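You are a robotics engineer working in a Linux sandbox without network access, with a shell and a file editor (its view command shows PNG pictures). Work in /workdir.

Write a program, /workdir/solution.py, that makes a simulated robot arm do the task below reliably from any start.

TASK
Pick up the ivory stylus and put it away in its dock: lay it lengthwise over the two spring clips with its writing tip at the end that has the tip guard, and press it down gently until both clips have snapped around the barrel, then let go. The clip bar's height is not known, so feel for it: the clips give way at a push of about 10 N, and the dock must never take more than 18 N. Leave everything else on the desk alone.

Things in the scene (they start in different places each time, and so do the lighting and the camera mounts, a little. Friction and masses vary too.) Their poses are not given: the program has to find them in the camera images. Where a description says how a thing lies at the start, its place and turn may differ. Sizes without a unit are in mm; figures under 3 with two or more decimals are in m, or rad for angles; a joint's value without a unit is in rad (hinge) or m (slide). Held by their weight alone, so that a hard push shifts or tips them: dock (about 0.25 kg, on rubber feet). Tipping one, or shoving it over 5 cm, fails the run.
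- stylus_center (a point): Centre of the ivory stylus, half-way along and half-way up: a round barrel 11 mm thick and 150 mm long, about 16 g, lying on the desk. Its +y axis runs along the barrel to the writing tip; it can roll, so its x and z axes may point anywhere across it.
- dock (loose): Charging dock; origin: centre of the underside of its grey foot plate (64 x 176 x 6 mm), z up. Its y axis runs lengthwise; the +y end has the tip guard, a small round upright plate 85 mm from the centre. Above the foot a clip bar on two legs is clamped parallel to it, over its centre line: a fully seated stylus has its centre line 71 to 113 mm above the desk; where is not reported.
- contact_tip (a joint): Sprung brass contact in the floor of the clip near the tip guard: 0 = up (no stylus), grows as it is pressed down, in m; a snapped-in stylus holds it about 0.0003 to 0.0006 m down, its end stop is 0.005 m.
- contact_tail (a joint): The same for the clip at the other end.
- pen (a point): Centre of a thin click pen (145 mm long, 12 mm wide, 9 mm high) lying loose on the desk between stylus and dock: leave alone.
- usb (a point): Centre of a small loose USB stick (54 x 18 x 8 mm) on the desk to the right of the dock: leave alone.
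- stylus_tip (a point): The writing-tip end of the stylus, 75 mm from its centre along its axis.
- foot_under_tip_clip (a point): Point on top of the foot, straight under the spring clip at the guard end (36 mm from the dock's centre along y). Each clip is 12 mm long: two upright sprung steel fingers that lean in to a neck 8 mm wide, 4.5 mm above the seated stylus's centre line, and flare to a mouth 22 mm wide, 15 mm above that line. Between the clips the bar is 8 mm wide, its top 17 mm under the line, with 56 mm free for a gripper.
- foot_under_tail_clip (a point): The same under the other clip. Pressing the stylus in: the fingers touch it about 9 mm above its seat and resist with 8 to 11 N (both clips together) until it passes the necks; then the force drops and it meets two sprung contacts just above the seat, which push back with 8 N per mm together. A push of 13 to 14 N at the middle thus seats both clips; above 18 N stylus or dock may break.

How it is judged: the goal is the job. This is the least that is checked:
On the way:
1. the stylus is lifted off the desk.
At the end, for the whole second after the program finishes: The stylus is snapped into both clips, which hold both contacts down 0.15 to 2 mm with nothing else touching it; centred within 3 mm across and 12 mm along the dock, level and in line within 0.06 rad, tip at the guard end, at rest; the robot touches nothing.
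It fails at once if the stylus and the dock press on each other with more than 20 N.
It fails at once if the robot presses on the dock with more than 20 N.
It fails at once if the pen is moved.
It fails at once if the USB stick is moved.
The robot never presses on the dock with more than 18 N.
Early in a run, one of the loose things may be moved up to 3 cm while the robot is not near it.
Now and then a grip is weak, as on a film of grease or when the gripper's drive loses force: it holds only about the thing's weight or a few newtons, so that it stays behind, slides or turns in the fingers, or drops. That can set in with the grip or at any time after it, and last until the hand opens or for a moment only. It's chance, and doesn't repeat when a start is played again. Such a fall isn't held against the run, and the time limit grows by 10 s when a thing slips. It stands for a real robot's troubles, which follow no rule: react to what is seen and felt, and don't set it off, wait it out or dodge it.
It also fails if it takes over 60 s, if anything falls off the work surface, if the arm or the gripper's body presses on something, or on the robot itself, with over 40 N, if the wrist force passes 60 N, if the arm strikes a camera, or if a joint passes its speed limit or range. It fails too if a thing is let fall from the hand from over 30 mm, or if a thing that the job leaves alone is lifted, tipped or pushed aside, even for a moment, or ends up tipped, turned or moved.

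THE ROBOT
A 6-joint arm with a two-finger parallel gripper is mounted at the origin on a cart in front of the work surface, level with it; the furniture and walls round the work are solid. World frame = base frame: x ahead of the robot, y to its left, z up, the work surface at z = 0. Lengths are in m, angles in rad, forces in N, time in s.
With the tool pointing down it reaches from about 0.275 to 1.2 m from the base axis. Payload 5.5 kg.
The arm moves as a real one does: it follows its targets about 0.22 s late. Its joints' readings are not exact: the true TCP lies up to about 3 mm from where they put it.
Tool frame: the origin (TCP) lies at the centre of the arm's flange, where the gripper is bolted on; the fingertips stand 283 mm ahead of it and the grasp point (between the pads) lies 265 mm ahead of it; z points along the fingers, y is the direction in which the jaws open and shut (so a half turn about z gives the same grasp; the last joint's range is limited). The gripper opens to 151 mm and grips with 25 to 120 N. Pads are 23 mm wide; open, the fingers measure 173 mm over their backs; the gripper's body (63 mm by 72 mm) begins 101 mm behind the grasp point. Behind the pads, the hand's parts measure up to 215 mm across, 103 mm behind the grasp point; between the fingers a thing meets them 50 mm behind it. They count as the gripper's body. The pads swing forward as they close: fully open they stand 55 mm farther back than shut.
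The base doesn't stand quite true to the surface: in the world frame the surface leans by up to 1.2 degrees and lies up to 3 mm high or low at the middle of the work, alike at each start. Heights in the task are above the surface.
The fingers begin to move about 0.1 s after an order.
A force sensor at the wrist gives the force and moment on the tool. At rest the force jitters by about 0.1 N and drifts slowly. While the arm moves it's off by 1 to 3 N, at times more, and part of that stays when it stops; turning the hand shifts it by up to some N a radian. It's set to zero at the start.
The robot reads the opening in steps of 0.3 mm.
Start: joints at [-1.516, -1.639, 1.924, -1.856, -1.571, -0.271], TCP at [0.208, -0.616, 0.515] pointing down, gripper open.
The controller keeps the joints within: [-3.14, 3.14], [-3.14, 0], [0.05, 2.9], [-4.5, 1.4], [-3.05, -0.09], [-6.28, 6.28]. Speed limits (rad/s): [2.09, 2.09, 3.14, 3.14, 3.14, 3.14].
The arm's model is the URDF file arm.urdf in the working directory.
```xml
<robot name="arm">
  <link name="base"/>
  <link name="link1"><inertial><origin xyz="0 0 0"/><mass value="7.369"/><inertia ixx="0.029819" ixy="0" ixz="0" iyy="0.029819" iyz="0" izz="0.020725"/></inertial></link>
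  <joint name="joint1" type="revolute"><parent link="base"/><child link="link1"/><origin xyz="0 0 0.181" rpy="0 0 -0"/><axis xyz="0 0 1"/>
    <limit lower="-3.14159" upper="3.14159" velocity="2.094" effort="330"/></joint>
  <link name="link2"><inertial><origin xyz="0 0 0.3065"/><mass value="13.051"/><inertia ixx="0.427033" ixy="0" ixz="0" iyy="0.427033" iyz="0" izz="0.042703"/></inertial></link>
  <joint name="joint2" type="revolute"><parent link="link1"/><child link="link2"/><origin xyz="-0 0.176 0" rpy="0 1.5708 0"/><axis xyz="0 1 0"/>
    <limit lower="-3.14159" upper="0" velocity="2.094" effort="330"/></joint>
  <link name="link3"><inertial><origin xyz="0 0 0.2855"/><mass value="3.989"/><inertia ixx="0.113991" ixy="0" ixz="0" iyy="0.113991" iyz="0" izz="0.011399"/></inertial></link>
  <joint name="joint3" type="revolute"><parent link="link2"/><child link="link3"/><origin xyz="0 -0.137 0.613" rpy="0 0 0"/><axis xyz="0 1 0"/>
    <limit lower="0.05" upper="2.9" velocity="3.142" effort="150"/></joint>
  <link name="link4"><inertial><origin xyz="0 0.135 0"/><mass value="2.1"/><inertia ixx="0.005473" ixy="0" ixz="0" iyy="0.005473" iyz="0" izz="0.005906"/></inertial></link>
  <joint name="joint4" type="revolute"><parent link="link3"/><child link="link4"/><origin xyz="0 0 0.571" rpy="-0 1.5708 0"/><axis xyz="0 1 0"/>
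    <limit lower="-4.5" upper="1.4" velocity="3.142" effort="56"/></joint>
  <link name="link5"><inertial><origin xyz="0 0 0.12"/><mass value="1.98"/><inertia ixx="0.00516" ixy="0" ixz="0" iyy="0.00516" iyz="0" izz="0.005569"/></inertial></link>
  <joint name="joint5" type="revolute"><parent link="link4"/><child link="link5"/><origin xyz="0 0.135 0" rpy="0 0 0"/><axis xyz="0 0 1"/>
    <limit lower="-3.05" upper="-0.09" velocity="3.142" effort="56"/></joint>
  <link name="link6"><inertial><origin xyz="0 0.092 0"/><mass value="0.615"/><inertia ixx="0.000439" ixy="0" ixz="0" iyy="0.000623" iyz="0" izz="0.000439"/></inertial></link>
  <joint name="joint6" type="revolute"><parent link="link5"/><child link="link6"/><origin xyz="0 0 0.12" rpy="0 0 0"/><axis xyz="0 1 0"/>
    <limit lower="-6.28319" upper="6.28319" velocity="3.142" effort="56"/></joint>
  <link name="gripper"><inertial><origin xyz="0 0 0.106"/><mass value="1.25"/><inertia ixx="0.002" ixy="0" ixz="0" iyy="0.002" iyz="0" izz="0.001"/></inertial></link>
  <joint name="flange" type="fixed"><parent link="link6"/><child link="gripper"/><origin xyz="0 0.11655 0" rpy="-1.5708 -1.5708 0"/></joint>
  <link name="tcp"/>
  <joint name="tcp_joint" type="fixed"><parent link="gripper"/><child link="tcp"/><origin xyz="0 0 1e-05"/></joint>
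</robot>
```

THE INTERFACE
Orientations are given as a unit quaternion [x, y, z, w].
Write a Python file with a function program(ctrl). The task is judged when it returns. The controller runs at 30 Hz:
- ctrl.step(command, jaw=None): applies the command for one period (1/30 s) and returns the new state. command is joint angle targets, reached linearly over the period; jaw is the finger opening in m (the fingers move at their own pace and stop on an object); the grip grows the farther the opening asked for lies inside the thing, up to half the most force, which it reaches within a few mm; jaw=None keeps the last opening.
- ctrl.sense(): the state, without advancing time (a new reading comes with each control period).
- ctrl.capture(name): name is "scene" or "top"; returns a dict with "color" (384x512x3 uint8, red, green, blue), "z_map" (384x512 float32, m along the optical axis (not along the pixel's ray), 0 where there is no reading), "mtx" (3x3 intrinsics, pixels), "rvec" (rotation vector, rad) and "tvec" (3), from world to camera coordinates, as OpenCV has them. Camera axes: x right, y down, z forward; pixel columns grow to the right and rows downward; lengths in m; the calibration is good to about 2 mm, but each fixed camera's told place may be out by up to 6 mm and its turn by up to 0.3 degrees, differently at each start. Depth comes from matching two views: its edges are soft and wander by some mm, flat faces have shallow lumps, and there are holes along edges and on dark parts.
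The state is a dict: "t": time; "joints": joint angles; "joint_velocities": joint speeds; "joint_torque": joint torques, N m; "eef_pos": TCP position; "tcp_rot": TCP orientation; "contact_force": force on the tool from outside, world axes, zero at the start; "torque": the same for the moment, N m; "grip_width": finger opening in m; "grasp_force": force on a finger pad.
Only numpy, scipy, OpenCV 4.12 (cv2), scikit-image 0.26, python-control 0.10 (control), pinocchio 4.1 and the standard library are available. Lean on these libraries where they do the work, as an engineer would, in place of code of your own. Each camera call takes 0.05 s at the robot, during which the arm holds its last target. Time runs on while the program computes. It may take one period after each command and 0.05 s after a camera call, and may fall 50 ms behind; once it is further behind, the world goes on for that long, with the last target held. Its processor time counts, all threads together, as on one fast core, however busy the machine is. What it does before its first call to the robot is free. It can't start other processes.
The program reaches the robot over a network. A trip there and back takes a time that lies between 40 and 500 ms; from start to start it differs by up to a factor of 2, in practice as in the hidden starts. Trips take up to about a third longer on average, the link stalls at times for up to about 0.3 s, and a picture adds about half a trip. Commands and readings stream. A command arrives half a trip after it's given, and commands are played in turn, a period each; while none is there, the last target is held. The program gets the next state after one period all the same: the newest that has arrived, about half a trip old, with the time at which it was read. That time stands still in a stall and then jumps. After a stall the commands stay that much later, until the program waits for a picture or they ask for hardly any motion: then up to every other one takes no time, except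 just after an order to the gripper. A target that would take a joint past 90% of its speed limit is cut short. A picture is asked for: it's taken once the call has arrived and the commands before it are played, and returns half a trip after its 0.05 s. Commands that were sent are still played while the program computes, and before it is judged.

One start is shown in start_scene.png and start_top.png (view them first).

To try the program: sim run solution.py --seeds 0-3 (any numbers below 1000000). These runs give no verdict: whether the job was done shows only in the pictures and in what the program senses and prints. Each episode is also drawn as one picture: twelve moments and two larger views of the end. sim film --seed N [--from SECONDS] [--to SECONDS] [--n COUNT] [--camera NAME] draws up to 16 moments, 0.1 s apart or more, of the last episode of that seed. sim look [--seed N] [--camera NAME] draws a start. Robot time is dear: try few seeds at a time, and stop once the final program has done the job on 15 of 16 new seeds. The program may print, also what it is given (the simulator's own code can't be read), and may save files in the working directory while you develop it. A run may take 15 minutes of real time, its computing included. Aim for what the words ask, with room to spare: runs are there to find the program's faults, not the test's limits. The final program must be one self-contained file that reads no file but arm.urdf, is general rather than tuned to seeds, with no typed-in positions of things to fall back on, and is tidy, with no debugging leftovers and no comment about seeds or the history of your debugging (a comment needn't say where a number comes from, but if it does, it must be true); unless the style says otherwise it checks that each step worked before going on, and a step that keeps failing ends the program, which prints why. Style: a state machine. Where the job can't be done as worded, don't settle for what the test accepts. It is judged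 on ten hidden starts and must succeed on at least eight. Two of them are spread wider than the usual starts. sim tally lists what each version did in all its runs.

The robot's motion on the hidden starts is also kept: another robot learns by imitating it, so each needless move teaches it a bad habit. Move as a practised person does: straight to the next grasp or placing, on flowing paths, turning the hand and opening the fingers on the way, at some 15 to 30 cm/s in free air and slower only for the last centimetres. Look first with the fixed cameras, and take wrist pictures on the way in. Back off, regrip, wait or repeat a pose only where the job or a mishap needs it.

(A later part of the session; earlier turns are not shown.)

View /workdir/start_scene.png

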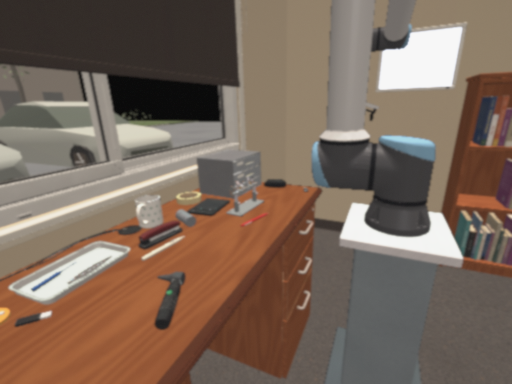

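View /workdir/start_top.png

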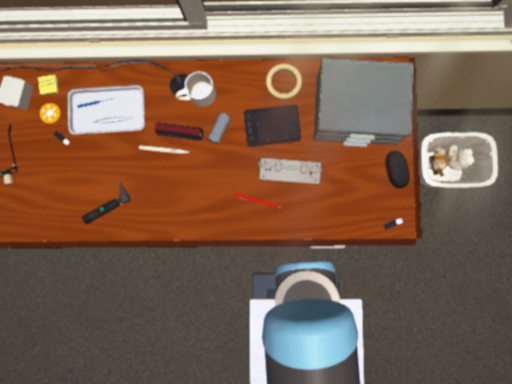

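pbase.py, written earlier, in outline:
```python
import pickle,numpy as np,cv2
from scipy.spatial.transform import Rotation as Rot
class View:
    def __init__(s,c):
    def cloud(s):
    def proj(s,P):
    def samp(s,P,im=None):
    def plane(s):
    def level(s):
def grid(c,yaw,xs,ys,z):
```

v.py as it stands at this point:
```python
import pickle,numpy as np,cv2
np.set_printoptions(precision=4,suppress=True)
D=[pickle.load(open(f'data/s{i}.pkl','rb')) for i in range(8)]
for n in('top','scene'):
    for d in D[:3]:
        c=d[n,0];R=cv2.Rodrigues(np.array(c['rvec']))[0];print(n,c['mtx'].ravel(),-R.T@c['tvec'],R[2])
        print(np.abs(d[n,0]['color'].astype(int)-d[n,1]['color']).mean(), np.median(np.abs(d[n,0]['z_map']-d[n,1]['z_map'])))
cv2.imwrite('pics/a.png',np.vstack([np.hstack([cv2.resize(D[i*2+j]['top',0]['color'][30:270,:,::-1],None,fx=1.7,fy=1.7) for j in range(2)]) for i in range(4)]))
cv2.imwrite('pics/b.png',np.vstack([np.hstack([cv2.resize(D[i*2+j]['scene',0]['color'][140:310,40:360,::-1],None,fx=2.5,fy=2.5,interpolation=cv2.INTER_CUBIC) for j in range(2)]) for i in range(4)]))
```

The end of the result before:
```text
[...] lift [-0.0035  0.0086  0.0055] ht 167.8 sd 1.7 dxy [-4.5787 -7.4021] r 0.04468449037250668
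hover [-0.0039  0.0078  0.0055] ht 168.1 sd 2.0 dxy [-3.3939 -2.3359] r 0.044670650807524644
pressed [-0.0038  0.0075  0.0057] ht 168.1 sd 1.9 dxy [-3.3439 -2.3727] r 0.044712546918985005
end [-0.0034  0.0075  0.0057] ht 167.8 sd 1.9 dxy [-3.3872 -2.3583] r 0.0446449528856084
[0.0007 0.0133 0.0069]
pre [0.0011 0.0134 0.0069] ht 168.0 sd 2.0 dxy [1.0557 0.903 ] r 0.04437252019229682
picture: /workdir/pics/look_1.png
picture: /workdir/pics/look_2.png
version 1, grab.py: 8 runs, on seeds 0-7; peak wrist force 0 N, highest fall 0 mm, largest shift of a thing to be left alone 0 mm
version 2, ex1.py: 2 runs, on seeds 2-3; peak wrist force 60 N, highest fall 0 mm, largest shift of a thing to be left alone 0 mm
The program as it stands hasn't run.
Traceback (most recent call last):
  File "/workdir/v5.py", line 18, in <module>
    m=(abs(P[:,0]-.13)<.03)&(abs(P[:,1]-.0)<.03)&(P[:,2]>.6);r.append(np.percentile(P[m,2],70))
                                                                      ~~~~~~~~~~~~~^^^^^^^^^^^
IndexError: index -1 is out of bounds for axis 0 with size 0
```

```bash
cd /workdir; cat > v6.py <<'E'
from pbase import *
N=np.array([.001,-.0115,1]);N/=np.linalg.norm(N);Q=Rot.align_vectors([N],[[0,0,1]])[0].as_matrix()
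rows=[]
for f,n in (('e3','pre'),('e3','hover'),('e2','pre')):
    d=pickle.load(open(f'data/{f}.pkl','rb'))['pics']
    v0=View(d['start','top']);v0.level()
    s=d[n,'s'];R=Q.T@Rot.from_quat(s['tcp_rot']).as_matrix();p=Q.T@(s['eef_pos']-[.48,.15,.0022])+[.48,.15,0]
    v=View(d[n,'top']);v.R,v.C=v0.R,v0.C
    c=p-R[:,2]*.168;xs=np.arange(-.07,.07,.0003);g=grid(c,np.pi/2,-xs,-xs,c[2]);im=v.samp(g).clip(0,255).astype('u1')[...,::-1].copy()
    cv2.circle(im,(233,233),2,(0,0,255),-1)
    P=v.cloud().reshape(-1,3)-c;pl=np.zeros_like(im)
    for q in P[(abs(P[:,0])<.01)&(abs(P[:,1])<.07)&(abs(P[:,2])<.07)]:cv2.circle(pl,(int(233-q[1]/.0003),int(100-q[2]/.0003)),1,(255,255,255),-1)
    sv=View(d[n,'scene']);u,w=sv.proj(c).astype(int);w=max(w,30);sc=cv2.resize(sv.rgb[w-30:w+50,u-40:u+40,::-1].astype('u1'),im.shape[:2],interpolation=cv2.INTER_CUBIC)
    rows.append(np.hstack([im,pl,sc]));print(v.C-c)
cv2.imwrite('pics/a.png',np.vstack(rows))
E
python v6.py
```

View /workdir/pics/a.png

View /workdir/pics/look_2.png

```text
[-0.1685 -0.2732  0.9153]
[-0.0834  0.0908  0.8642]
[-0.1373 -0.2034  0.9199]
```

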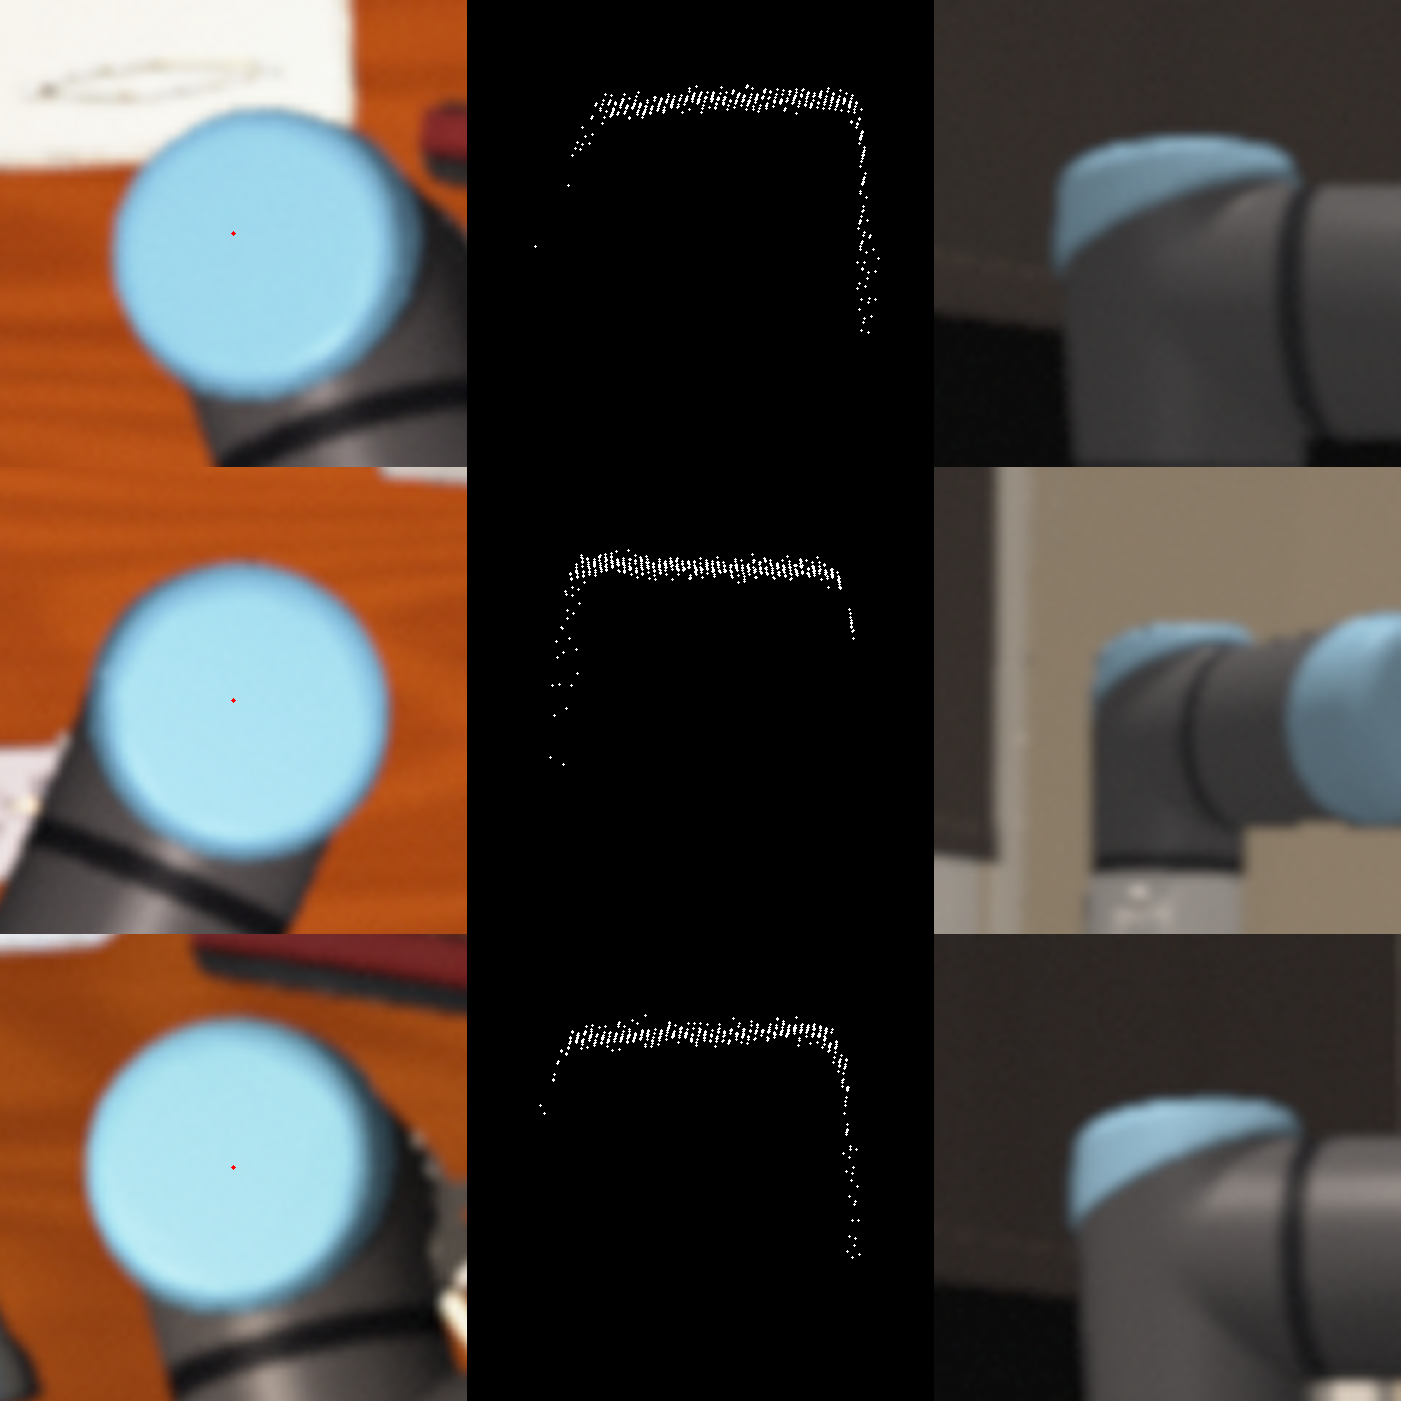

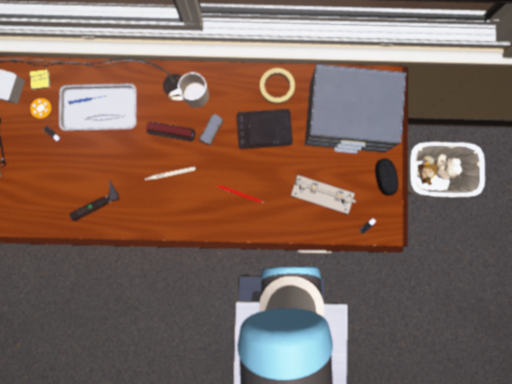

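```bash
cd /workdir; cat > solution.py <<'E'
"""Pick up the stylus and snap it into its dock.

States:  survey -> reach -> grasp -> carry -> press -> release -> done
Mishaps: locate (the stylus is not where it was thought to be), set_down (it hangs too
         askew in the fingers), push_home (it lies in the clips but is not known to be seated)

All geometry is in the desk frame: the world frame levelled to the desk, as the top camera
sees it. The arm is tied to that frame by sighting the blue cap on its wrist, which lies on
the tool axis. Lengths are in m, angles in rad, forces in N.
"""
from collections import Counter, deque

import cv2
import numpy as np
import pinocchio as pin
from scipy.optimize import least_squares
from scipy.spatial import cKDTree
from scipy.spatial.transform import Rotation

DT = 1 / 30
UP = np.array([0.0, 0.0, 1.0])

# Stylus and dock
RADIUS = 0.0055
HALF_LENGTH = 0.075
FOOT = np.array([0.032, 0.088, 0.006])  # half width, half length, thickness
CLIP_Y = 0.036
GUARD_Y = 0.085
SEAT_RANGE = (0.071, 0.113)
GUARD_GAP = 0.0015          # the stylus goes in this far off centre, away from the guard

# Hand
FINGERTIP = 0.283           # shut fingertips, ahead of the flange
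CAP_TOP = 0.1726            # top of the wrist cap, behind the flange
CAP_RIM = 0.008             # the cap's outline lies this far under its top
CAP_RADIUS = 0.0435
JAW_OPEN = 0.027
JAW_EMPTY = 0.002           # a reading under this means that nothing is held
GRASP_HEIGHT = 0.0012       # fingertips above the desk
PAD_SWING = 0.0006          # the pads advance this much while they squeeze
PAD_DEPTH = RADIUS - GRASP_HEIGHT - PAD_SWING / 2  # held stylus's axis, behind the fingertips

# Motion
SPEED = 0.28
TURN_SPEED = 1.7
LOOK_HEIGHT = 0.06          # fingertips above the desk for the second look at the stylus
HOVER = 0.042               # stylus above its seat for the last look at the dock
FEEL_FROM = 0.015           # stylus above its seat where feeling starts
MAX_TILT = 0.55

# Pressing
SEAT_FORCE = 13.0
ARM_STIFFNESS = 16e3
CONTACT_STIFFNESS = 9e3
FEEL_SPEED = 0.006
CREEP_SPEED = 0.0003
SIDE_YIELD = 0.0007         # m/s per N of sideways force

MAX_VISITS = 5


class Failure(Exception):
    """The job cannot go on."""


def heading(yaw):
    return np.array([np.cos(yaw), np.sin(yaw), 0.0])


def wrap(angle, period=2 * np.pi):
    return (angle + period / 2) % period - period / 2


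def smoothstep(u):
    u = np.clip(u, 0, 1)
    return u * u * (3 - 2 * u)


def axes(yaw, pitch=0.0):
    """Frame with x along the heading, raised by pitch, and z upwards."""
    return Rotation.from_euler("ZY", [yaw, -pitch]).as_matrix()


def placed(points, centre, yaw, pitch=0.0):
    return points @ axes(yaw, pitch).T + centre


# ---------------------------------------------------------------------------- vision

STYLUS_SHAPE = np.array([[x, r * np.cos(a), r * np.sin(a)]
                         for x, r in ((-HALF_LENGTH, RADIUS), (0.05, RADIUS), (HALF_LENGTH, 0.0016))
                         for a in np.arange(12) * np.pi / 6])
FOOT_SHAPE = np.array([[x * FOOT[1], y * FOOT[0], z]
                       for x in (-1, 1) for y in (-1, 1) for z in (-FOOT[2] / 2, 0)])


class Camera:
    """A fixed camera, whose told pose is corrected from what it sees of the desk."""

    def __init__(self, shot):
        self.mtx = np.asarray(shot["mtx"], float)
        self.rot = cv2.Rodrigues(np.asarray(shot["rvec"], float))[0]
        self.pos = -self.rot.T @ np.ravel(shot["tvec"])
        rows, cols = np.indices(shot["z_map"].shape)
        self.rays = (np.dstack([cols, rows, np.ones_like(cols)]) @ np.linalg.inv(self.mtx).T).astype("f4")
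        self._level(shot)

    def _level(self, shot):
        cloud = self.cloud(shot["z_map"])[::2, ::2]
        colour = shot["color"][::2, ::2].astype("f4")
        near = (abs(cloud[..., 2]) < 0.025) & (cloud[..., 0] > 0.28) & (abs(cloud[..., 1]) < 0.65)
        if near.sum() < 500:
            raise Failure("the desk is not in view")
        wood = np.median(colour[near], axis=0)
        hue = wood / np.linalg.norm(wood)
        bare = near & (colour @ hue > 0.993 * np.linalg.norm(colour, axis=2))
        points = cloud[cv2.erode(bare.astype("u1"), np.ones((3, 3))) > 0].astype(float)
        self.desk_outline = cv2.convexHull(points[:, :2].astype("f4"))
        for _ in range(3):
            basis = np.c_[points[:, :2], np.ones(len(points))]
            plane = np.linalg.lstsq(basis, points[:, 2], rcond=None)[0]
            error = basis @ plane - points[:, 2]
            points = points[abs(error) < 2.5 * error.std()]
        self.desk_normal = np.array([-plane[0], -plane[1], 1]) / np.hypot(np.hypot(*plane[:2]), 1)
        self.desk_point = points.mean(axis=0)
        level = Rotation.align_vectors([UP], [self.desk_normal])[0].as_matrix()
        self.correct(level, self.desk_point, self.desk_point * [1, 1, 0])
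        # Colour direction along which wood of any shade reads 0 and grey as bright as it reads 1.
        whiteness = np.ones(3) - hue.sum() * hue
        self.whiteness = (whiteness / (whiteness.sum() * wood.max())).astype("f4")

    def correct(self, turn, seen, true):
        """Move the camera rigidly, so that the point it put at `seen` comes to `true`."""
        self.pos = turn @ (self.pos - seen) + true
        self.rot = self.rot @ turn.T

    def cloud(self, depth):
        depth = np.where(depth > 0, depth, np.nan).astype("f4")
        return (self.rays * depth[..., None]) @ self.rot.astype("f4") + self.pos.astype("f4")

    def project(self, points):
        pixels = (points - self.pos) @ (self.mtx @ self.rot).T
        return pixels[..., :2] / pixels[..., 2:]


class View:
    """One picture from a camera."""

    def __init__(self, camera, shot):
        self.camera = camera
        self.colour = shot["color"].astype("f4")
        self.cloud = camera.cloud(shot["z_map"])
        height = self.cloud[..., 2]
        self.pale = np.where(height < -0.025, 0, self.colour @ camera.whiteness).astype("f4")
        raised = cv2.dilate((height > 0.025).astype("u1"), np.ones((5, 5))) > 0
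        self.clear = ~raised & np.isfinite(height)  # where things on the desk are not hidden

    def sample(self, image, points):
        pixels = self.camera.project(points).astype("f4")
        return cv2.remap(image.astype("f4"), pixels[..., 0], pixels[..., 1], cv2.INTER_LINEAR)

    def points_near(self, centre, yaw, reach):
        """The depth points round a place, in its own frame."""
        near = (abs(self.cloud[..., 0] - centre[0]) < reach) & (abs(self.cloud[..., 1] - centre[1]) < reach)
        return (self.cloud[near] - [*centre[:2], 0]) @ axes(yaw)


class Patch:
    """The part of an image round a convex thing, to be compared with the thing's silhouette."""

    SUBPIXELS = 4
    BLUR = 0.9

    def __init__(self, camera, image, usable, points, margin=5):
        self.camera = camera
        pixels = camera.project(points)
        self.corner = np.clip(pixels.min(axis=0).astype(int) - margin, 0, np.array(image.shape[::-1]) - 2)
        end = np.maximum(pixels.max(axis=0).astype(int) + margin + 2, self.corner + 2)
        window = np.s_[self.corner[1]:end[1], self.corner[0]:end[0]]
        self.size = image[window].shape
        around = cv2.dilate((self.silhouette(points) > 0.2).astype("u1"), np.ones((2 * margin - 1,) * 2))
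        self.mask = usable[window] & (around > 0)
        self.values = image[window][self.mask].astype(float)

    def silhouette(self, points):
        fine = (self.camera.project(points) - self.corner + 0.5) * self.SUBPIXELS - 0.5
        canvas = np.zeros(np.multiply(self.size, self.SUBPIXELS), "u1")
        cv2.fillConvexPoly(canvas, cv2.convexHull(np.round(fine * 16).astype("i4")), 255, cv2.LINE_AA, 4)
        coarse = cv2.resize(canvas, self.size[::-1], interpolation=cv2.INTER_AREA)
        return cv2.GaussianBlur(coarse.astype("f4") / 255, (0, 0), self.BLUR)

    def residual(self, points):
        """What the silhouette, at its best contrast, leaves unexplained."""
        if len(self.values) < 10:
            return np.zeros(len(self.values))
        model = self.silhouette(points)[self.mask].astype(float)
        model -= model.mean()
        values = self.values - self.values.mean()
        return values - model * max(model @ values, 0) / (model @ model + 1e-6)


def fit_silhouette(patches, shape, start, steps, spread):
    """Best parameters of shape(parameters), and the share of the patches' contrast explained."""
    start, steps = np.array(start, float), np.array(steps)

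    def misfit(x):
        points = shape(start + x * steps)
        return np.concatenate([patch.residual(points) for patch in patches] + [0.1 * x * steps / spread])

    def slopes(x):
        return np.array([misfit(x + d) - misfit(x - d) for d in np.eye(len(x)) / 2]).T

    fit = least_squares(misfit, np.zeros(len(start)), slopes, method="lm", max_nfev=8, ftol=1e-3)
    contrast = sum(p.values.var() * len(p.values) for p in patches if len(p.values) >= 10)
    return start + fit.x * steps, (1 - 2 * fit.cost / contrast if contrast > 0 else 0.0)


def fit_on_desk(views, points, height, pose):
    """Refine the pose (x, y, yaw) of a pale thing that lies on the desk."""
    def shape(p):
        return placed(points, [p[0], p[1], height], p[2])

    patches = [Patch(v.camera, v.pale, v.clear, shape(pose)) for v in views]
    return fit_silhouette(patches, shape, pose, [0.0015, 0.0015, 0.02], [0.01, 0.01, 0.15])


def search_desk(views, half_length, half_width, near=None):
    """Rough pose and score (0 to 1) of a pale rectangle, anywhere on the desk or near a pose."""
    cell, gap, band = 0.003, 0.006, 0.009
    if near is None:
        outline = views[0].camera.desk_outline[:, 0]
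        low, high, yaws = outline.min(axis=0), outline.max(axis=0), np.arange(0, np.pi, 0.09)
    else:
        low, high, yaws = near[:2] - 0.045, near[:2] + 0.045, near[2] + np.arange(-7, 8) * 0.07
    half = int(np.hypot(half_length + gap + band, half_width + gap + band) / cell) + 1
    xs, ys = (np.arange(a - half * cell, b + half * cell, cell) for a, b in zip(low, high))
    grid = np.dstack([*np.meshgrid(xs, ys, indexing="ij"), np.full((len(xs), len(ys)), RADIUS)])
    weight = sum(v.sample(v.clear, grid) for v in views)
    evidence = sum(v.sample(np.clip(v.pale / 0.3 - 1, -1, 1) * v.clear, grid) for v in views)
    evidence = (evidence / np.maximum(weight, 1)).astype("f4")
    dx, dy = np.mgrid[-half:half + 1, -half:half + 1] * cell
    best = (-1, None)
    for yaw in yaws:
        outside = np.maximum(abs(dx * np.cos(yaw) + dy * np.sin(yaw)) - half_length,
                             abs(dy * np.cos(yaw) - dx * np.sin(yaw)) - half_width)
        inner, ring = outside < 0, (outside > gap) & (outside < gap + band)
        template = (inner / inner.sum() - ring / ring.sum()).astype("f4") / 2
        _, score, _, (j, i) = cv2.minMaxLoc(cv2.matchTemplate(evidence, template, cv2.TM_CCORR))
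        if score > best[0]:
            best = (score, np.array([xs[i + half], ys[j + half], yaw]))
    return best[1], best[0]


def find_stylus(views, near=None):
    """Pose (x, y, yaw towards the writing tip) of the stylus on the desk, or None."""
    rough, score = search_desk(views, HALF_LENGTH - 0.005, RADIUS - 0.001, near)
    if score < 0.25:
        return None
    flips = (0, np.pi) if near is None else (0,)
    fits = [fit_on_desk(views, STYLUS_SHAPE, RADIUS, rough + [0, 0, flip]) for flip in flips]
    pose, quality = max(fits, key=lambda fit: fit[1])
    return pose if quality > 0.6 else None


def find_foot(views, near=None):
    """Pose (x, y, yaw) of the dock's foot plate, or None. Both its ends look alike."""
    rough, score = search_desk(views, FOOT[1], FOOT[0], near)
    if score < 0.3:
        return None
    pose, quality = fit_on_desk(views, FOOT_SHAPE, FOOT[2], rough)
    return pose if quality > 0.6 else None


def estimate_seat(top, foot):
    """Rough height of a seated stylus's axis, from the tops of the clips."""
    points = top.points_near(foot, foot[2], 0.06)
    heights = points[(abs(abs(points[:, 0]) - CLIP_Y) < 0.008) & (abs(points[:, 1]) < 0.014), 2]
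    if len(heights) < 20 or heights.max() < SEAT_RANGE[0] - 0.015:
        raise Failure("no clips are seen over the dock's foot")
    return float(np.clip(np.sort(heights)[-20:].mean() + 0.002, *SEAT_RANGE))


def guard_evidence(views, foot, seat):
    """Positive if the tip guard stands at the end that the foot's yaw points to."""
    across, up = np.meshgrid(np.linspace(-0.009, 0.009, 10), np.linspace(-0.006, 0.006, 7))
    evidence = 0.0
    for end in (1, -1):
        plate = placed(np.dstack([np.full_like(up, end * GUARD_Y), across, up]), [*foot[:2], seat], foot[2])
        for view in views:
            distance = np.linalg.norm(view.cloud - plate.mean(axis=(0, 1)).astype("f4"), axis=2)
            filled = np.where(np.isnan(distance), 0.7, np.clip((0.07 - distance) / 0.04, 0, 1))
            evidence += end * view.sample(filled, plate).mean()
    return evidence


def find_wrist_cap(top, expected):
    """Centre of the top of the blue wrist cap, or None."""
    blue = (top.colour[..., 2] > 1.15 * top.colour[..., 0] + 5).astype("u1")
    offset = top.cloud - expected.astype("f4")
    near = (np.hypot(offset[..., 0], offset[..., 1]) < 0.065) & (abs(offset[..., 2]) < 0.025)
    face = near & (cv2.erode(blue, np.ones((13, 13))) > 0)
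    if face.sum() < 300:
        return None
    centre = np.r_[top.cloud[face, :2].mean(axis=0), np.median(top.cloud[face, 2])].astype(float)
    # Only the side away from the camera is a circle: on the near side the cap's skirt shows.
    spokes = np.array([heading(a) for a in np.arange(72) * np.pi / 36])
    sight = top.camera.pos - centre
    spokes = spokes[spokes @ sight < 0.08 * sight[2]]
    radii = CAP_RADIUS + np.arange(-0.009, 0.009, 0.0003)
    profiles = top.sample(top.colour, centre - CAP_RIM * UP + spokes[:, None] * radii[:, None])
    change = np.linalg.norm(np.gradient(profiles, axis=1), axis=2)
    peak = np.maximum(change - 0.6 * change.max(axis=1, keepdims=True), 0) + 1e-9
    rim = spokes[:, :2] * (peak @ radii / peak.sum(axis=1))[:, None]
    fit = least_squares(lambda c: np.linalg.norm(rim - c, axis=1) - CAP_RADIUS, [0.0, 0.0],
                        loss="cauchy", f_scale=0.0006, x_scale=0.001, gtol=None)
    return centre + [*fit.x, 0] if np.median(abs(fit.fun)) < 0.001 else None


def find_raised_stylus(scene, background, centre, yaw, pitches):
    """Pitch of a stylus in the air near `centre`, and how well it is seen (0 to 1)."""
    fresh = np.clip((scene.colour[..., 1] - background - 10) / 70, 0, 1)
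    poses = [placed(STYLUS_SHAPE, centre, yaw, pitch) for pitch in pitches]
    patch = Patch(scene.camera, fresh, scene.colour[..., 1] > 70, np.vstack(poses))
    best = int(np.argmin([np.sum(patch.residual(points) ** 2) for points in poses]))
    across = axes(yaw)[:, 1]

    def shape(p):
        return placed(STYLUS_SHAPE, centre + p[1] * across + p[2] * UP, yaw, p[0])

    patch = Patch(scene.camera, fresh, scene.colour[..., 1] > 70, poses[best])
    fit, quality = fit_silhouette([patch], shape, [pitches[best], 0, 0], [0.03, 0.002, 0.002], [0.3, 0.003, 0.003])
    return fit[0], quality


class Obstacles:
    """Everything that stands on the desk, for keeping the hand's path above it."""

    def __init__(self, top):
        points = top.cloud[(top.cloud[..., 2] > 0.02) & (top.cloud[..., 2] < 0.3)]
        self.points = points[points[:, 0] > top.camera.desk_outline[:, 0, 0].min()]
        self.tree = cKDTree(self.points[:, :2])

    def height(self, places, radius):
        return np.array([self.points[hits, 2].max(initial=0.0)
                         for hits in self.tree.query_ball_point(places[:, :2], radius)])


# ---------------------------------------------------------------------------- motion

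def curve(start, goal, first, second, turn=(0.0, 1.0)):
    """Poses along a cubic Bezier curve; the hand turns over the given share of the way."""
    u = np.linspace(0, 1, 120)[:, None]
    places = (1 - u) ** 3 * start[:3] + 3 * u * (1 - u) * ((1 - u) * first + u * second) + u ** 3 * goal[:3]
    return np.c_[places, start[3:] + smoothstep((u - turn[0]) / (turn[1] - turn[0])) * (goal[3:] - start[3:])]


def descent(start, goal):
    """A short path that lines up first and ends straight down."""
    drop = max(start[2] - goal[2], 0) * UP
    return curve(start, goal, goal[:3] + 0.9 * drop, goal[:3] + 0.6 * drop, (0.0, 0.65))


def flight(start, goal, obstacles, loaded):
    """The lowest arc that clears the obstacles and comes to the goal from above."""
    span = goal[:3] - start[:3]
    rise = min(0.04, 0.2 * np.linalg.norm(span))
    for extra in np.arange(0, 0.2, 0.02):
        first = start[:3] + (0.0 if loaded else 0.3) * span * [1, 1, 0]
        second = goal[:3] - 0.1 * span * [1, 1, 0]
        first[2] = max(start[2], goal[2]) + extra
        second[2] = goal[2] + rise + extra
        path = curve(start, goal, first, second, (0.15, 0.9) if loaded else (0.0, 0.9))
        probes = path[::4]
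        probes = probes[np.minimum(*(np.linalg.norm(probes[:, :2] - end[:2], axis=1) for end in (start, goal))) > 0.03]
        along = np.c_[np.cos(probes[:, 3]), np.sin(probes[:, 3])]
        parts = (-0.06, 0.0, 0.06) if loaded else (0.0,)
        radius, margin = (0.035, 0.028) if loaded else (0.06, 0.045)
        if all(np.all(probes[:, 2] > margin * (height > 0) + height)
               for height in (obstacles.height(probes[:, :2] + s * along, radius) for s in parts)):
            break
    return path


class Arm:
    """Drives the hand by its pose in the desk frame: x, y, z of the shut fingertips, yaw, pitch."""

    def __init__(self, ctrl, model, desk_point, desk_normal):
        self.ctrl, self.model, self.data = ctrl, model, model.createData()
        self.frame = model.getFrameId("tcp")
        self.to_world = Rotation.align_vectors([desk_normal], [UP])[0].as_matrix()
        self.origin = desk_point - self.to_world @ (desk_point * [1, 1, 0])
        self.state = ctrl.sense()
        self.joints = np.array(self.state["joints"], float)
        self.jaw = None
        tool_x = self.tool()[1][:, 0]
        self.pose = np.r_[self.fingertips(), np.arctan2(tool_x[1], tool_x[0]), 0.0]
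        self.home = self.pose.copy()
        self.lean = pin.log3(self.tool()[1] @ self.attitude(self.pose).T)  # fades in the first move

    @staticmethod
    def attitude(pose):
        return axes(pose[3], pose[4]) * [1, -1, -1]

    def tool(self):
        """Measured place and attitude of the flange."""
        return (self.to_world.T @ (self.state["eef_pos"] - self.origin),
                self.to_world.T @ Rotation.from_quat(self.state["tcp_rot"]).as_matrix())

    def fingertips(self):
        flange, attitude = self.tool()
        return flange + FINGERTIP * attitude[:, 2]

    def wrench(self):
        return np.r_[self.state["contact_force"] @ self.to_world, self.state["torque"] @ self.to_world]

    def holding(self):
        return self.state["grip_width"] > JAW_EMPTY

    def sight(self, top):
        """Correct the arm's place in the desk frame from a picture taken while it stood still."""
        self.state = self.ctrl.sense()
        expected = self.pose[:3] - (FINGERTIP + CAP_TOP) * self.attitude(self.pose)[:, 2]
        seen = find_wrist_cap(top, expected)
        if seen is None:
            return False
        flange, attitude = self.tool()
        error = seen - (flange - CAP_TOP * attitude[:, 2])
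        self.origin = self.origin - self.to_world @ error
        self.pose[:3] += error
        return True

    def nearest_yaw(self, yaw, period, place, limit):
        """The equivalent of yaw nearest to the present one that the last joint can reach."""
        neutral = self.home[3] + np.arctan2(place[1], place[0]) - np.arctan2(self.home[1], self.home[0])
        options = neutral + wrap(yaw - neutral, period) + period * np.arange(-1, 2)
        return min(options[abs(options - neutral) < limit], key=lambda a: abs(a - self.pose[3]))

    def step(self, pose=None):
        if pose is not None:
            self.pose = np.array(pose, float)
            self.lean *= 0.9
            attitude = pin.exp3(self.lean) @ self.attitude(self.pose)
            flange = self.origin + self.to_world @ (self.pose[:3] - FINGERTIP * attitude[:, 2])
            self.joints = self._solve(flange, self.to_world @ attitude)
        self.state = self.ctrl.step(self.joints, self.jaw)

    def _solve(self, flange, attitude):
        joints = self.joints.copy()
        for _ in range(10):
            pin.framesForwardKinematics(self.model, self.data, joints)
            now = self.data.oMf[self.frame]
            error = np.r_[flange - now.translation, pin.log3(attitude @ now.rotation.T)]
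            if abs(error).max() < 1e-6:
                return joints
            jacobian = pin.computeFrameJacobian(self.model, self.data, joints, self.frame, pin.LOCAL_WORLD_ALIGNED)
            joints += np.linalg.solve(jacobian, error)
        raise Failure("a pose is out of the arm's reach")

    def wait(self, seconds, until=None):
        """Hold still; True as soon as `until` holds."""
        for _ in range(round(seconds / DT)):
            if until and until():
                return True
            self.step()
        return False

    def follow(self, path, speed=SPEED, ramp=0.55, abort=None):
        """Run along a path with smooth ends. If `abort` turns true, brake and return False."""
        change = np.diff(path, axis=0)
        cost = np.hypot(np.linalg.norm(change[:, :3], axis=1) / speed,
                        np.linalg.norm(change[:, 3:] * [1, 3], axis=1) / TURN_SPEED)
        progress = np.r_[0, np.cumsum(cost + 1e-9)]
        window = np.hanning(round(ramp / DT) + 2)[1:-1]
        rates = np.convolve(np.ones(max(int(np.ceil(progress[-1] / DT)), 1)), window)
        rates *= progress[-1] / rates.sum()
        done, brake, aborted = 0.0, 1.0, False
        for rate in rates:
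            aborted = aborted or bool(abort and abort())
            brake -= aborted * DT / 0.3
            if brake <= 0:
                break
            done += rate * brake
            self.step([np.interp(done, progress, column) for column in path.T])
        return not aborted

    def shift(self, offset, **pace):
        return self.follow(np.array([self.pose, self.pose + [*offset, 0, 0]]), **pace)


# ---------------------------------------------------------------------------- the job

class Job:
    """The state machine. Each state does one step, checks it and returns the next state."""

    def __init__(self, ctrl):
        self.ctrl = ctrl
        self.model = pin.buildModelFromUrdf("arm.urdf")
        self.cameras = {}
        self.arm = self.obstacles = self.background = None
        self.stylus = self.dock = self.seat = None
        self.facing = 1         # +1 if the writing tip lies along the tool's x axis, else -1
        self.askew = 0.0        # pitch of the held stylus against the hand
        self.sighted = False

    def run(self):
        visits = Counter()
        state = self.survey
        while state:
            visits[state.__name__] += 1
            if visits[state.__name__] > MAX_VISITS:
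                raise Failure(f"the step '{state.__name__}' keeps failing")
            self.note(state.__name__)
            state = state()

    def note(self, text):
        print(f"{self.ctrl.sense()['t']:5.1f} s  {text}")

    def look(self):
        """Top and scene view. The top one is taken last, when the arm has come to rest."""
        shots = {name: self.ctrl.capture(name) for name in ("scene", "top")}
        return [View(self.cameras[name], shots[name]) for name in ("top", "scene")]

    def track_dock(self, views):
        pose = find_foot(views, self.dock)
        if pose is not None:
            if np.linalg.norm(pose[:2] - self.dock[:2]) > 0.005:
                self.note("the dock has moved")
                self.obstacles.points[:, :2] += 0
            self.dock = pose
        return pose is not None

    def over_seat(self, height, depth=PAD_DEPTH):
        """Hand pose that puts the point `depth` behind the fingertips this high over the seat."""
        centre = np.r_[self.dock[:2], self.seat + height] - GUARD_GAP * heading(self.dock[2])
        yaw = self.arm.nearest_yaw(self.dock[2] + (self.facing < 0) * np.pi, 2 * np.pi, centre, 5.5)
        pitch = -self.facing * self.askew
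        return np.r_[centre - depth * axes(yaw, pitch)[:, 2], yaw, pitch]

    def over_stylus(self, height):
        return np.r_[self.stylus[:2], height, self.arm.nearest_yaw(self.stylus[2], np.pi, self.stylus, 2.6), 0.0]

    def lost(self):
        return not self.arm.holding()

    def open_hand(self):
        self.arm.jaw = JAW_OPEN
        if not self.arm.wait(2.5, lambda: self.arm.state["grip_width"] > 0.7 * JAW_OPEN):
            raise Failure("the hand does not open")

    def lies_in_dock(self, scene):
        centre = np.r_[self.dock[:2], self.seat + 0.003]
        return find_raised_stylus(scene, self.background, centre, self.dock[2], [0.0])[1] > 0.25

    # States

    def survey(self):
        """Level the cameras, find stylus and dock, and register the scene camera to the top one."""
        shots = {name: self.ctrl.capture(name) for name in ("top", "scene")}
        self.cameras = {name: Camera(shot) for name, shot in shots.items()}
        top, scene = (View(self.cameras[name], shot) for name, shot in shots.items())
        self.stylus, self.dock = find_stylus([top]), find_foot([top])
        if self.stylus is None or self.dock is None:
            self.note("the top camera does not show both stylus and dock")
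            return self.survey
        stylus, dock = find_stylus([scene], self.stylus), find_foot([scene], self.dock)
        if stylus is None or dock is None or max(abs(np.r_[stylus - self.stylus, dock - self.dock][[0, 1, 3, 4]])) > 0.025:
            self.note("the two cameras do not agree")
            return self.survey
        turn = wrap(np.arctan2(*(stylus - dock)[:2]) - np.arctan2(*(self.stylus - self.dock)[:2]))
        scene.camera.correct(axes(np.clip(turn, -0.012, 0.012)), np.r_[dock[:2], 0], np.r_[self.dock[:2], 0])
        scene = View(scene.camera, shots["scene"])

        self.seat = estimate_seat(top, self.dock)
        if guard_evidence([top, scene], self.dock, self.seat) < 0:
            self.dock[2] += np.pi
        self.obstacles = Obstacles(top)
        self.background = scene.colour[..., 1]
        normal = top.camera.desk_normal + scene.camera.desk_normal
        self.arm = Arm(self.ctrl, self.model, top.camera.desk_point, normal / np.linalg.norm(normal))
        return self.reach

    def reach(self):
        """Fly to just above the stylus and look again, at it, at the dock and at the wrist."""
        self.arm.jaw = JAW_OPEN
        self.arm.follow(flight(self.arm.pose, self.over_stylus(LOOK_HEIGHT), self.obstacles, loaded=False))
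        views = self.look()
        if not self.arm.sight(views[0]):
            self.note("the wrist cap is not seen")
            return self.reach
        self.track_dock(views)
        self.background = np.maximum(self.background, views[1].colour[..., 1])
        stylus = find_stylus(views, self.stylus)
        if stylus is None:
            self.note("the stylus is no longer there")
            return self.locate
        self.stylus = stylus
        return self.grasp

    def grasp(self):
        arm = self.arm
        goal = self.over_stylus(GRASP_HEIGHT)
        arm.follow(descent(arm.pose, goal), speed=0.15, ramp=0.6)
        arm.wait(0.15)
        for jaw in np.linspace(JAW_OPEN, 0, 9)[1:]:
            arm.jaw = jaw
            arm.step(goal + [0, 0, PAD_SWING * (jaw < 2 * RADIUS), 0, 0])
        firm = arm.wait(1.5, lambda: arm.state["grasp_force"] > 40 or self.lost())
        if self.lost():
            self.note("the fingers closed on nothing")
            return self.locate
        self.facing = 1 if np.cos(goal[3] - self.stylus[2]) > 0 else -1
        self.askew = 0.0
        if not firm:
            self.note("the grip is weak: gripping again")
            self.open_hand()
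            return self.grasp
        return self.carry

    def carry(self):
        """Fly to above the clips, and see there how dock, wrist and stylus stand."""
        arm = self.arm
        if not arm.follow(flight(arm.pose, self.over_seat(HOVER), self.obstacles, loaded=True), abort=self.lost):
            self.note("the stylus slipped out of the fingers")
            return self.locate
        views = self.look()
        arm.sight(views[0])
        if self.lost():
            self.note("the stylus slipped out of the fingers")
            return self.locate
        if not self.track_dock(views):
            self.note("the dock is not seen")
            return self.carry
        centre = arm.fingertips() - PAD_DEPTH * arm.tool()[1][:, 2]
        pitch, quality = find_raised_stylus(views[1], self.background, centre,
                                            arm.pose[3] + (self.facing < 0) * np.pi, np.arange(-1.3, 1.35, 0.1))
        if quality > 0.3 and abs(pitch) > 0.08:
            self.askew += pitch
            self.note(f"the stylus has turned {self.askew:.2f} rad in the fingers")
            if abs(self.askew) > MAX_TILT:
                return self.set_down
        return self.press

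    def press(self):
        """Lower the held stylus into the clips and press until it is seated."""
        outcome = self.feel_down(PAD_DEPTH, gripping=True)
        self.note(f"press: {outcome}")
        if outcome == "seated":
            return self.release
        if outcome == "lost":
            return self.locate
        if outcome == "blocked":
            self.arm.follow(descent(self.arm.pose, self.over_seat(HOVER)), speed=0.1)
            return self.carry
        return self.push_home

    def push_home(self):
        """Let go of the stylus in the clips and push on its middle with the shut fingertips."""
        arm = self.arm
        self.open_hand()
        self.askew = 0.0
        above = self.over_seat(FEEL_FROM + 0.006, -RADIUS)
        arm.follow(curve(arm.pose, above, arm.pose[:3] + 0.012 * UP, above[:3], (0.3, 1.0)), speed=0.1)
        arm.wait(0.15)
        arm.jaw = 0.0
        if not arm.wait(2.0, self.lost):
            raise Failure("the fingers do not shut above the stylus")
        outcome = self.feel_down(-RADIUS, gripping=False)
        self.note(f"push: {outcome}")
        if outcome in ("seated", "firm"):
            return self.withdraw
        return self.locate

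    def release(self):
        self.arm.jaw = JAW_OPEN
        self.arm.shift(0.0015 * UP, ramp=0.2)
        self.open_hand()
        return self.withdraw

    def withdraw(self):
        self.arm.shift(0.06 * UP, speed=0.2)
        if self.lies_in_dock(View(self.cameras["scene"], self.ctrl.capture("scene"))):
            self.note("the stylus is seated in its dock")
            return None
        self.note("the stylus is not seen in the dock")
        return self.locate

    def locate(self):
        """Find a stylus that has got away, moving the arm out of the view only if need be."""
        arm = self.arm
        arm.jaw = JAW_OPEN
        over_dock = np.linalg.norm(arm.pose[:2] - self.dock[:2]) < 0.1
        rise = (self.seat + HOVER if over_dock else LOOK_HEIGHT) - arm.pose[2]
        if rise > 0.005:
            arm.shift(rise * UP, speed=0.2)
        for aside in (False, True):
            if aside:
                goal = np.r_[arm.home[:3] + 0.3 * (arm.pose[:3] - arm.home[:3]) * [1, 1, 0], 0.0, 0.0]
                goal[3] = arm.nearest_yaw(arm.pose[3], np.pi, goal, 2.6)
                arm.follow(flight(arm.pose, goal, self.obstacles, loaded=False))
            views = self.look()
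            self.track_dock(views)
            stylus = find_stylus(views)
            if stylus is not None:
                self.stylus = stylus
                return self.reach
            if self.lies_in_dock(views[1]):
                self.askew = 0.0
                arm.follow(flight(arm.pose, self.over_seat(HOVER), self.obstacles, loaded=False))
                return self.push_home
        raise Failure("the stylus is neither free on the desk nor in the clips")

    def set_down(self):
        """Put a stylus that hangs askew back where it was picked up, as level as the hand can."""
        arm = self.arm
        tilt = np.clip(self.askew, -MAX_TILT, MAX_TILT)
        height = RADIUS + HALF_LENGTH * abs(np.sin(self.askew - tilt)) + 0.006
        yaw = arm.nearest_yaw(self.stylus[2] + (self.facing < 0) * np.pi, 2 * np.pi, self.stylus, 5.5)
        above = np.r_[self.stylus[:2], height + 0.08, yaw, -self.facing * tilt]
        arm.shift(HALF_LENGTH * UP)
        arm.follow(flight(arm.pose, above, self.obstacles, loaded=True))
        arm.shift(-0.08 * UP, speed=0.12)
        self.open_hand()
        return self.locate

    def feel_down(self, depth, gripping):
        """Go down on the clips by feel, yielding sideways, until the seating force is reached.

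        The readings are old by the time an order acts, so the target is never put further down
        than would give the seating force if the contacts began right at the last reading.
        Returns "seated" (snapped in, then firm), "firm" (no snap felt), "uneven", "slid",
        "blocked" or "lost".
        """
        arm = self.arm
        readings = deque(maxlen=3)
        arm.step()
        rest = []
        for _ in range(5):
            arm.step()
            rest.append(arm.wrench())
        zero = np.mean(rest, axis=0)
        start = self.over_seat(FEEL_FROM, depth)
        seat = start[2] - FEEL_FROM
        across = axes(start[3])[:, 1]
        along = heading(start[3])
        if not arm.follow(descent(arm.pose, start), speed=0.06, ramp=0.45,
                          abort=lambda: (gripping and self.lost()) or (arm.wrench() - zero)[2] > 5):
            return "lost" if gripping and self.lost() else "blocked"

        floor, touch, peak, snapped = seat - 0.008, None, 0.0, False
        last_time = arm.state["t"]
        for _ in range(round(16 / DT)):
            readings.append(arm.wrench() - zero)
            force, moment = np.split(np.mean(readings, axis=0), 2)
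            height = arm.fingertips()[2]
            lever = (FINGERTIP - depth) * arm.tool()[1][:, 2]
            side = -(moment - np.cross(lever, force[2] * UP)) @ along / lever[2]
            if gripping and self.lost():
                return "lost"
            if touch is None and force[2] > 4:
                touch, floor = height, height - 0.014
            peak = max(peak, force[2])
            snapped = snapped or (peak > 5 and force[2] < 0.3 * peak)
            if force[2] > SEAT_FORCE - 0.7 or abs(side) > 7:
                break
            if height < floor + 0.0005:
                return "slid"
            fresh, last_time = arm.state["t"] > last_time, arm.state["t"]
            safe = height - SEAT_FORCE / ARM_STIFFNESS - (SEAT_FORCE - readings[-1][2]) / CONTACT_STIFFNESS
            speed = np.clip((arm.pose[2] - safe) / (3 * DT), CREEP_SPEED * fresh, FEEL_SPEED)
            sideways = SIDE_YIELD * (side - np.clip(side, -0.3, 0.3)) * fresh * gripping
            arm.step(arm.pose + DT * np.r_[sideways * across - speed * UP, 0, 0])
        else:
            return "slid"

        if height > seat + 0.011 or abs(side) > 7:
            return "blocked"
        off_centre = (moment - np.cross(lever, force)) @ across / force[2]
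        if abs(off_centre) > 0.02:
            return "uneven"
        return "seated" if snapped and touch - height > 0.007 else "firm"


def program(ctrl):
    try:
        Job(ctrl).run()
    except Failure as reason:
        print(f"Stopped: {reason}.")
E
cat > off.py <<'E'
import pickle,time,numpy as np,cv2
import solution as S
from solution import *
np.set_printoptions(precision=4,suppress=True,linewidth=160)
cv2.setNumThreads(1)
_f=S.fit_on_desk;_s=S.search_desk;Lg=[]
def f(*a):r=_f(*a);Lg.append('q%.3f'%r[1]);return r
def s(*a):r=_s(*a);Lg.append('s%.2f'%r[1]);return r
S.fit_on_desk=f;S.search_desk=s
class C:
    def __init__(s,d):s.d=d
    def capture(s,n):return s.d[n,0]
    def sense(s):return s.d['s']
J={}
for i in range(8):
    d=pickle.load(open(f'data/s{i}.pkl','rb'));j=Job(C(d));t=time.time();Lg.clear();n=j.survey();J[i]=j
    print(i,n.__name__,'%.2fs'%(time.time()-t),j.stylus,j.dock,j.seat,*Lg)
    if n.__name__=='survey':continue
    for k in (1,2):
        top,sc=[View(j.cameras[n],d[n,k]) for n in('top','scene')];Lg.clear()
        print('   ',(find_stylus([sc],j.stylus+[.02,-.02,.2])-j.stylus)*1e3,(find_foot([sc],j.dock+[.02,.02,-.1])-j.dock)*1e3,'%.4f'%estimate_seat(top,j.dock),'g %.2f %.2f'%(guard_evidence([top],j.dock,j.seat),guard_evidence([sc],j.dock,j.seat)),find_stylus([sc]),*Lg)
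for i in (3,2):
  d=pickle.load(open(f'data/e{i}.pkl','rb'))['pics'];j=J[i];a=j.arm
  for n in [k[0] for k in d if k[1]=='s'][1:]:
    a.state=d[n,'s'];V=[View(j.cameras[c],d[n,c]) for c in('top','scene')];fl,at=a.tool();e=fl-CAP_TOP*at[:,2];Lg.clear();t=time.time()
    err=find_wrist_cap(V[0],e)-e;c=a.fingertips()+err+PAD_DEPTH*UP
    print(n,err*1e3,find_stylus(V,j.stylus),find_foot(V,j.dock),*Lg,find_raised_stylus(V[1],j.background,c,j.dock[2],np.arange(-1.3,1.35,.1)),find_raised_stylus(V[1],j.background,np.r_[j.dock[:2],j.seat+.003],j.dock[2],[0.]),c,'%.2f'%(time.time()-t))
E
OMP_NUM_THREADS=1 python off.py
```

```text
0 reach 0.79s [0.5372 0.2922 1.0593] [ 0.4383 -0.0529  1.2286] 0.11018568468093873 s0.95 q0.994 q0.966 s0.65 q0.997 s0.53 q0.989 s0.67 q0.990
    [-1.0588 -3.6354 16.2811] [-0.0724 -0.1005 21.3508] 0.1110 g 0.46 0.80 [0.5361 0.2885 1.0759] s0.53 q0.990 s0.67 q0.989 s0.53 q0.989 q0.965
    [-1.059  -3.6704 16.2155] [-0.0408 -0.1305 20.8683] 0.1121 g 0.52 0.67 [0.5361 0.2885 1.0753] s0.53 q0.990 s0.67 q0.989 s0.53 q0.989 q0.965
1 reach 0.96s [0.3867 0.3406 6.1153] [0.4739 0.0223 1.8834] 0.09031965923309326 s0.95 q0.969 q0.992 s0.67 q0.997 s0.76 q0.982 s0.66 q0.988
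    [ 1.1574 -4.3706  3.7595] [-0.0716  0.0948  6.3095] 0.0886 g 0.61 0.65 [0.3876 0.3363 6.1194] s0.75 q0.981 s0.65 q0.987 s0.75 q0.963 q0.981
    [ 1.1745 -4.393   3.6559] [-0.0957  0.1003  6.1922] 0.0884 g 0.61 0.48 [0.3876 0.3363 6.1191] s0.75 q0.981 s0.66 q0.987 s0.75 q0.963 q0.981
2 reach 0.94s [0.4735 0.3102 3.7961] [ 0.5217 -0.0887  1.2839] 0.09994533848762512 s0.95 q0.967 q0.991 s0.65 q0.997 s0.52 q0.977 s0.61 q0.946
    [ 0.4649 -4.8532  2.6744] [-0.0097  0.1784  6.1883] 0.1006 g 0.83 0.66 None s0.52 q0.982 s0.62 q0.963 s0.53 q0.516 q0.461
    [ 0.5609 -4.7839  3.1243] [0.0455 0.0221 4.5299] 0.0997 g 0.65 0.68 [0.4739 0.3053 3.7993] s0.54 q0.982 s0.62 q0.962 s0.53 q0.954 q0.982
3 reach 0.99s [0.5151 0.371  0.5798] [0.4299 0.0067 1.6295] 0.07925194096565247 s0.95 q0.994 q0.970 s0.71 q0.996 s0.59 q0.985 s0.65 q0.990
    [-0.4243 -2.1367  9.0292] [-0.0414  0.065   4.0578] 0.0787 g 0.80 0.61 [0.5146 0.3687 0.5887] s0.59 q0.986 s0.66 q0.989 s0.59 q0.986 q0.963
    [-0.4558 -2.1559  8.9577] [-0.083  -0.0184  4.3353] 0.0802 g 0.77 0.66 [0.5146 0.3688 0.5892] s0.59 q0.985 s0.67 q0.989 s0.59 q0.985 q0.963
4 reach 1.02s [0.5201 0.4641 3.1356] [0.501  0.0906 1.2725] 0.10260278177261353 s0.99 q0.969 q0.988 s0.69 q0.997 s0.82 q0.980 s0.68 q0.987
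    [-0.0207 -2.3895 -2.7994] [ 0.0873  0.1719 10.0254] 0.1010 g 0.68 0.70 [0.52   0.4617 3.1321] s0.83 q0.984 s0.70 q0.982 s0.83 q0.966 q0.984
    [-0.0061 -2.3857 -2.7442] [ 0.0303 -0.0953  9.6735] 0.1015 g 0.65 0.80 [0.52   0.4617 3.1325] s0.84 q0.984 s0.69 q0.986 s0.84 q0.966 q0.984
5 reach 0.77s [0.4746 0.3661 4.6103] [ 0.5078 -0.0461  1.4152] 0.07732078623771668 s0.96 q0.959 q0.989 s0.70 q0.997 s0.75 q0.979 s0.62 q0.986
    [ 0.4781 -5.9154  2.5335] [ 0.0268 -0.0858  8.4012] 0.0784 g 0.77 0.46 [0.4751 0.3601 4.6129] s0.74 q0.979 s0.63 q0.986 s0.74 q0.959 q0.979
    [ 0.5108 -6.0212  2.1947] [-0.0292  0.0632 10.4158] 0.0764 g 0.79 0.44 [0.4751 0.3602 4.6139] s0.73 q0.979 s0.63 q0.980 s0.73 q0.959 q0.979
6 reach 1.23s [0.4946 0.4056 2.123 ] [ 0.4584 -0.0225  1.4862] 0.113 s0.96 q0.991 q0.969 s0.66 q0.993 s0.95 q0.985 s0.64 q0.986
    [-0.3218 -2.8466  8.0846] [ 0.0753  0.0396 11.4622] 0.1130 g 0.70 0.46 [0.4943 0.4027 2.1314] s0.94 q0.985 s0.64 q0.987 s0.94 q0.985 q0.975
    [-0.3464 -2.7782  8.2058] [-0.0296  0.0767 12.4916] 0.1130 g 0.61 0.63 [0.4942 0.4029 2.1313] s0.95 q0.985 s0.64 q0.986 s0.94 q0.985 q0.975
7 reach 1.72s [0.4494 0.2082 2.5643] [0.4832 0.0171 1.3819] 0.08803680729866029 s0.95 q0.991 q0.973 s0.67 q0.997 s0.79 q0.987 s0.66 q0.973
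    [ 0.6507 -3.3077 -9.6408] [ 0.0853 -0.0767 12.8416] 0.0872 g 0.63 0.41 [0.45   0.2049 2.555 ] s0.79 q0.986 s0.66 q0.982 s0.79 q0.984 q0.979
    [ 0.6166 -3.2803 -9.4057] [ 0.1092 -0.041  11.1641] 0.0871 g 0.66 0.46 [0.4501 0.2049 2.5549] s0.80 q0.987 s0.66 q0.979 s0.80 q0.984 q0.979
pre [-5.0007 -2.7152 -1.7174] [0.4947 0.3694 0.5883] [0.4299 0.0067 1.6295] s0.61 q0.979 s0.84 q0.995 (np.float64(-1.2017044904190963), np.float64(0.1339764169536306)) (np.float64(0.0), 0.0) [0.5101 0.3679 0.0497] 0.33
down [-4.6261 -2.6391 -1.8513] [0.4955 0.3692 0.5853] [0.4299 0.0067 1.6301] s0.55 q0.883 s0.85 q0.995 (np.float64(0.44776412271044785), np.float64(0.44253052681814253)) (np.float64(0.0), 0.0) [0.5105 0.3681 0.0034] 0.31
grip [-4.7543 -2.499  -1.6315] [0.5031 0.3573 0.5939] [0.4299 0.0067 1.6302] s0.53 q0.869 s0.85 q0.995 (np.float64(-1.1133890959121993), np.float64(0.076212678422098)) (np.float64(0.0), 0.0) [0.5111 0.3685 0.0043] 0.30
lift [-5.3703 -2.4557 -2.1532] None [0.4299 0.0068 1.63  ] s0.01 s0.85 q0.995 (np.float64(0.28199172973844605), np.float64(0.3605550029337883)) (np.float64(0.0), 0.0) [0.5098 0.3678 0.1492] 0.30
hover [-2.3057 -2.5599 -0.6955] None [0.43   0.0066 1.6314] s0.00 s0.67 q0.993 (np.float64(0.0169890856311357), np.float64(0.6544764299299697)) (np.float64(0.0), np.float64(6.661338147750939e-16)) [0.4277 0.0039 0.1006] 0.31
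pressed [-2.6063 -2.8478 -0.5851] None [0.4299 0.0066 1.6302] s0.00 s0.68 q0.992 (np.float64(0.010962378961226371), np.float64(0.5684305942867567)) (np.float64(0.0034774243859487363), np.float64(0.5644520193459068)) [0.4284 0.0034 0.0718] 0.33
end [-2.5251 -2.4949 -0.922 ] None [0.4299 0.0065 1.6304] s0.00 s0.67 q0.992 (np.float64(1.1401115183687678), np.float64(0.00644297225662116)) (np.float64(0.01370574429416053), np.float64(0.9072028231375009)) [0.4275 0.0038 0.1404] 0.32
pre [1.3988 1.5221 0.5542] [0.4732 0.3063 3.7899] [ 0.5312 -0.0615  1.284 ] s0.55 q0.954 s0.80 q0.976 (np.float64(-1.1946135138848157), np.float64(0.42275689105251035)) (np.float64(0.0023031961365992696), np.float64(0.04272598059922261)) [0.4749 0.3115 0.0496] 0.35
```

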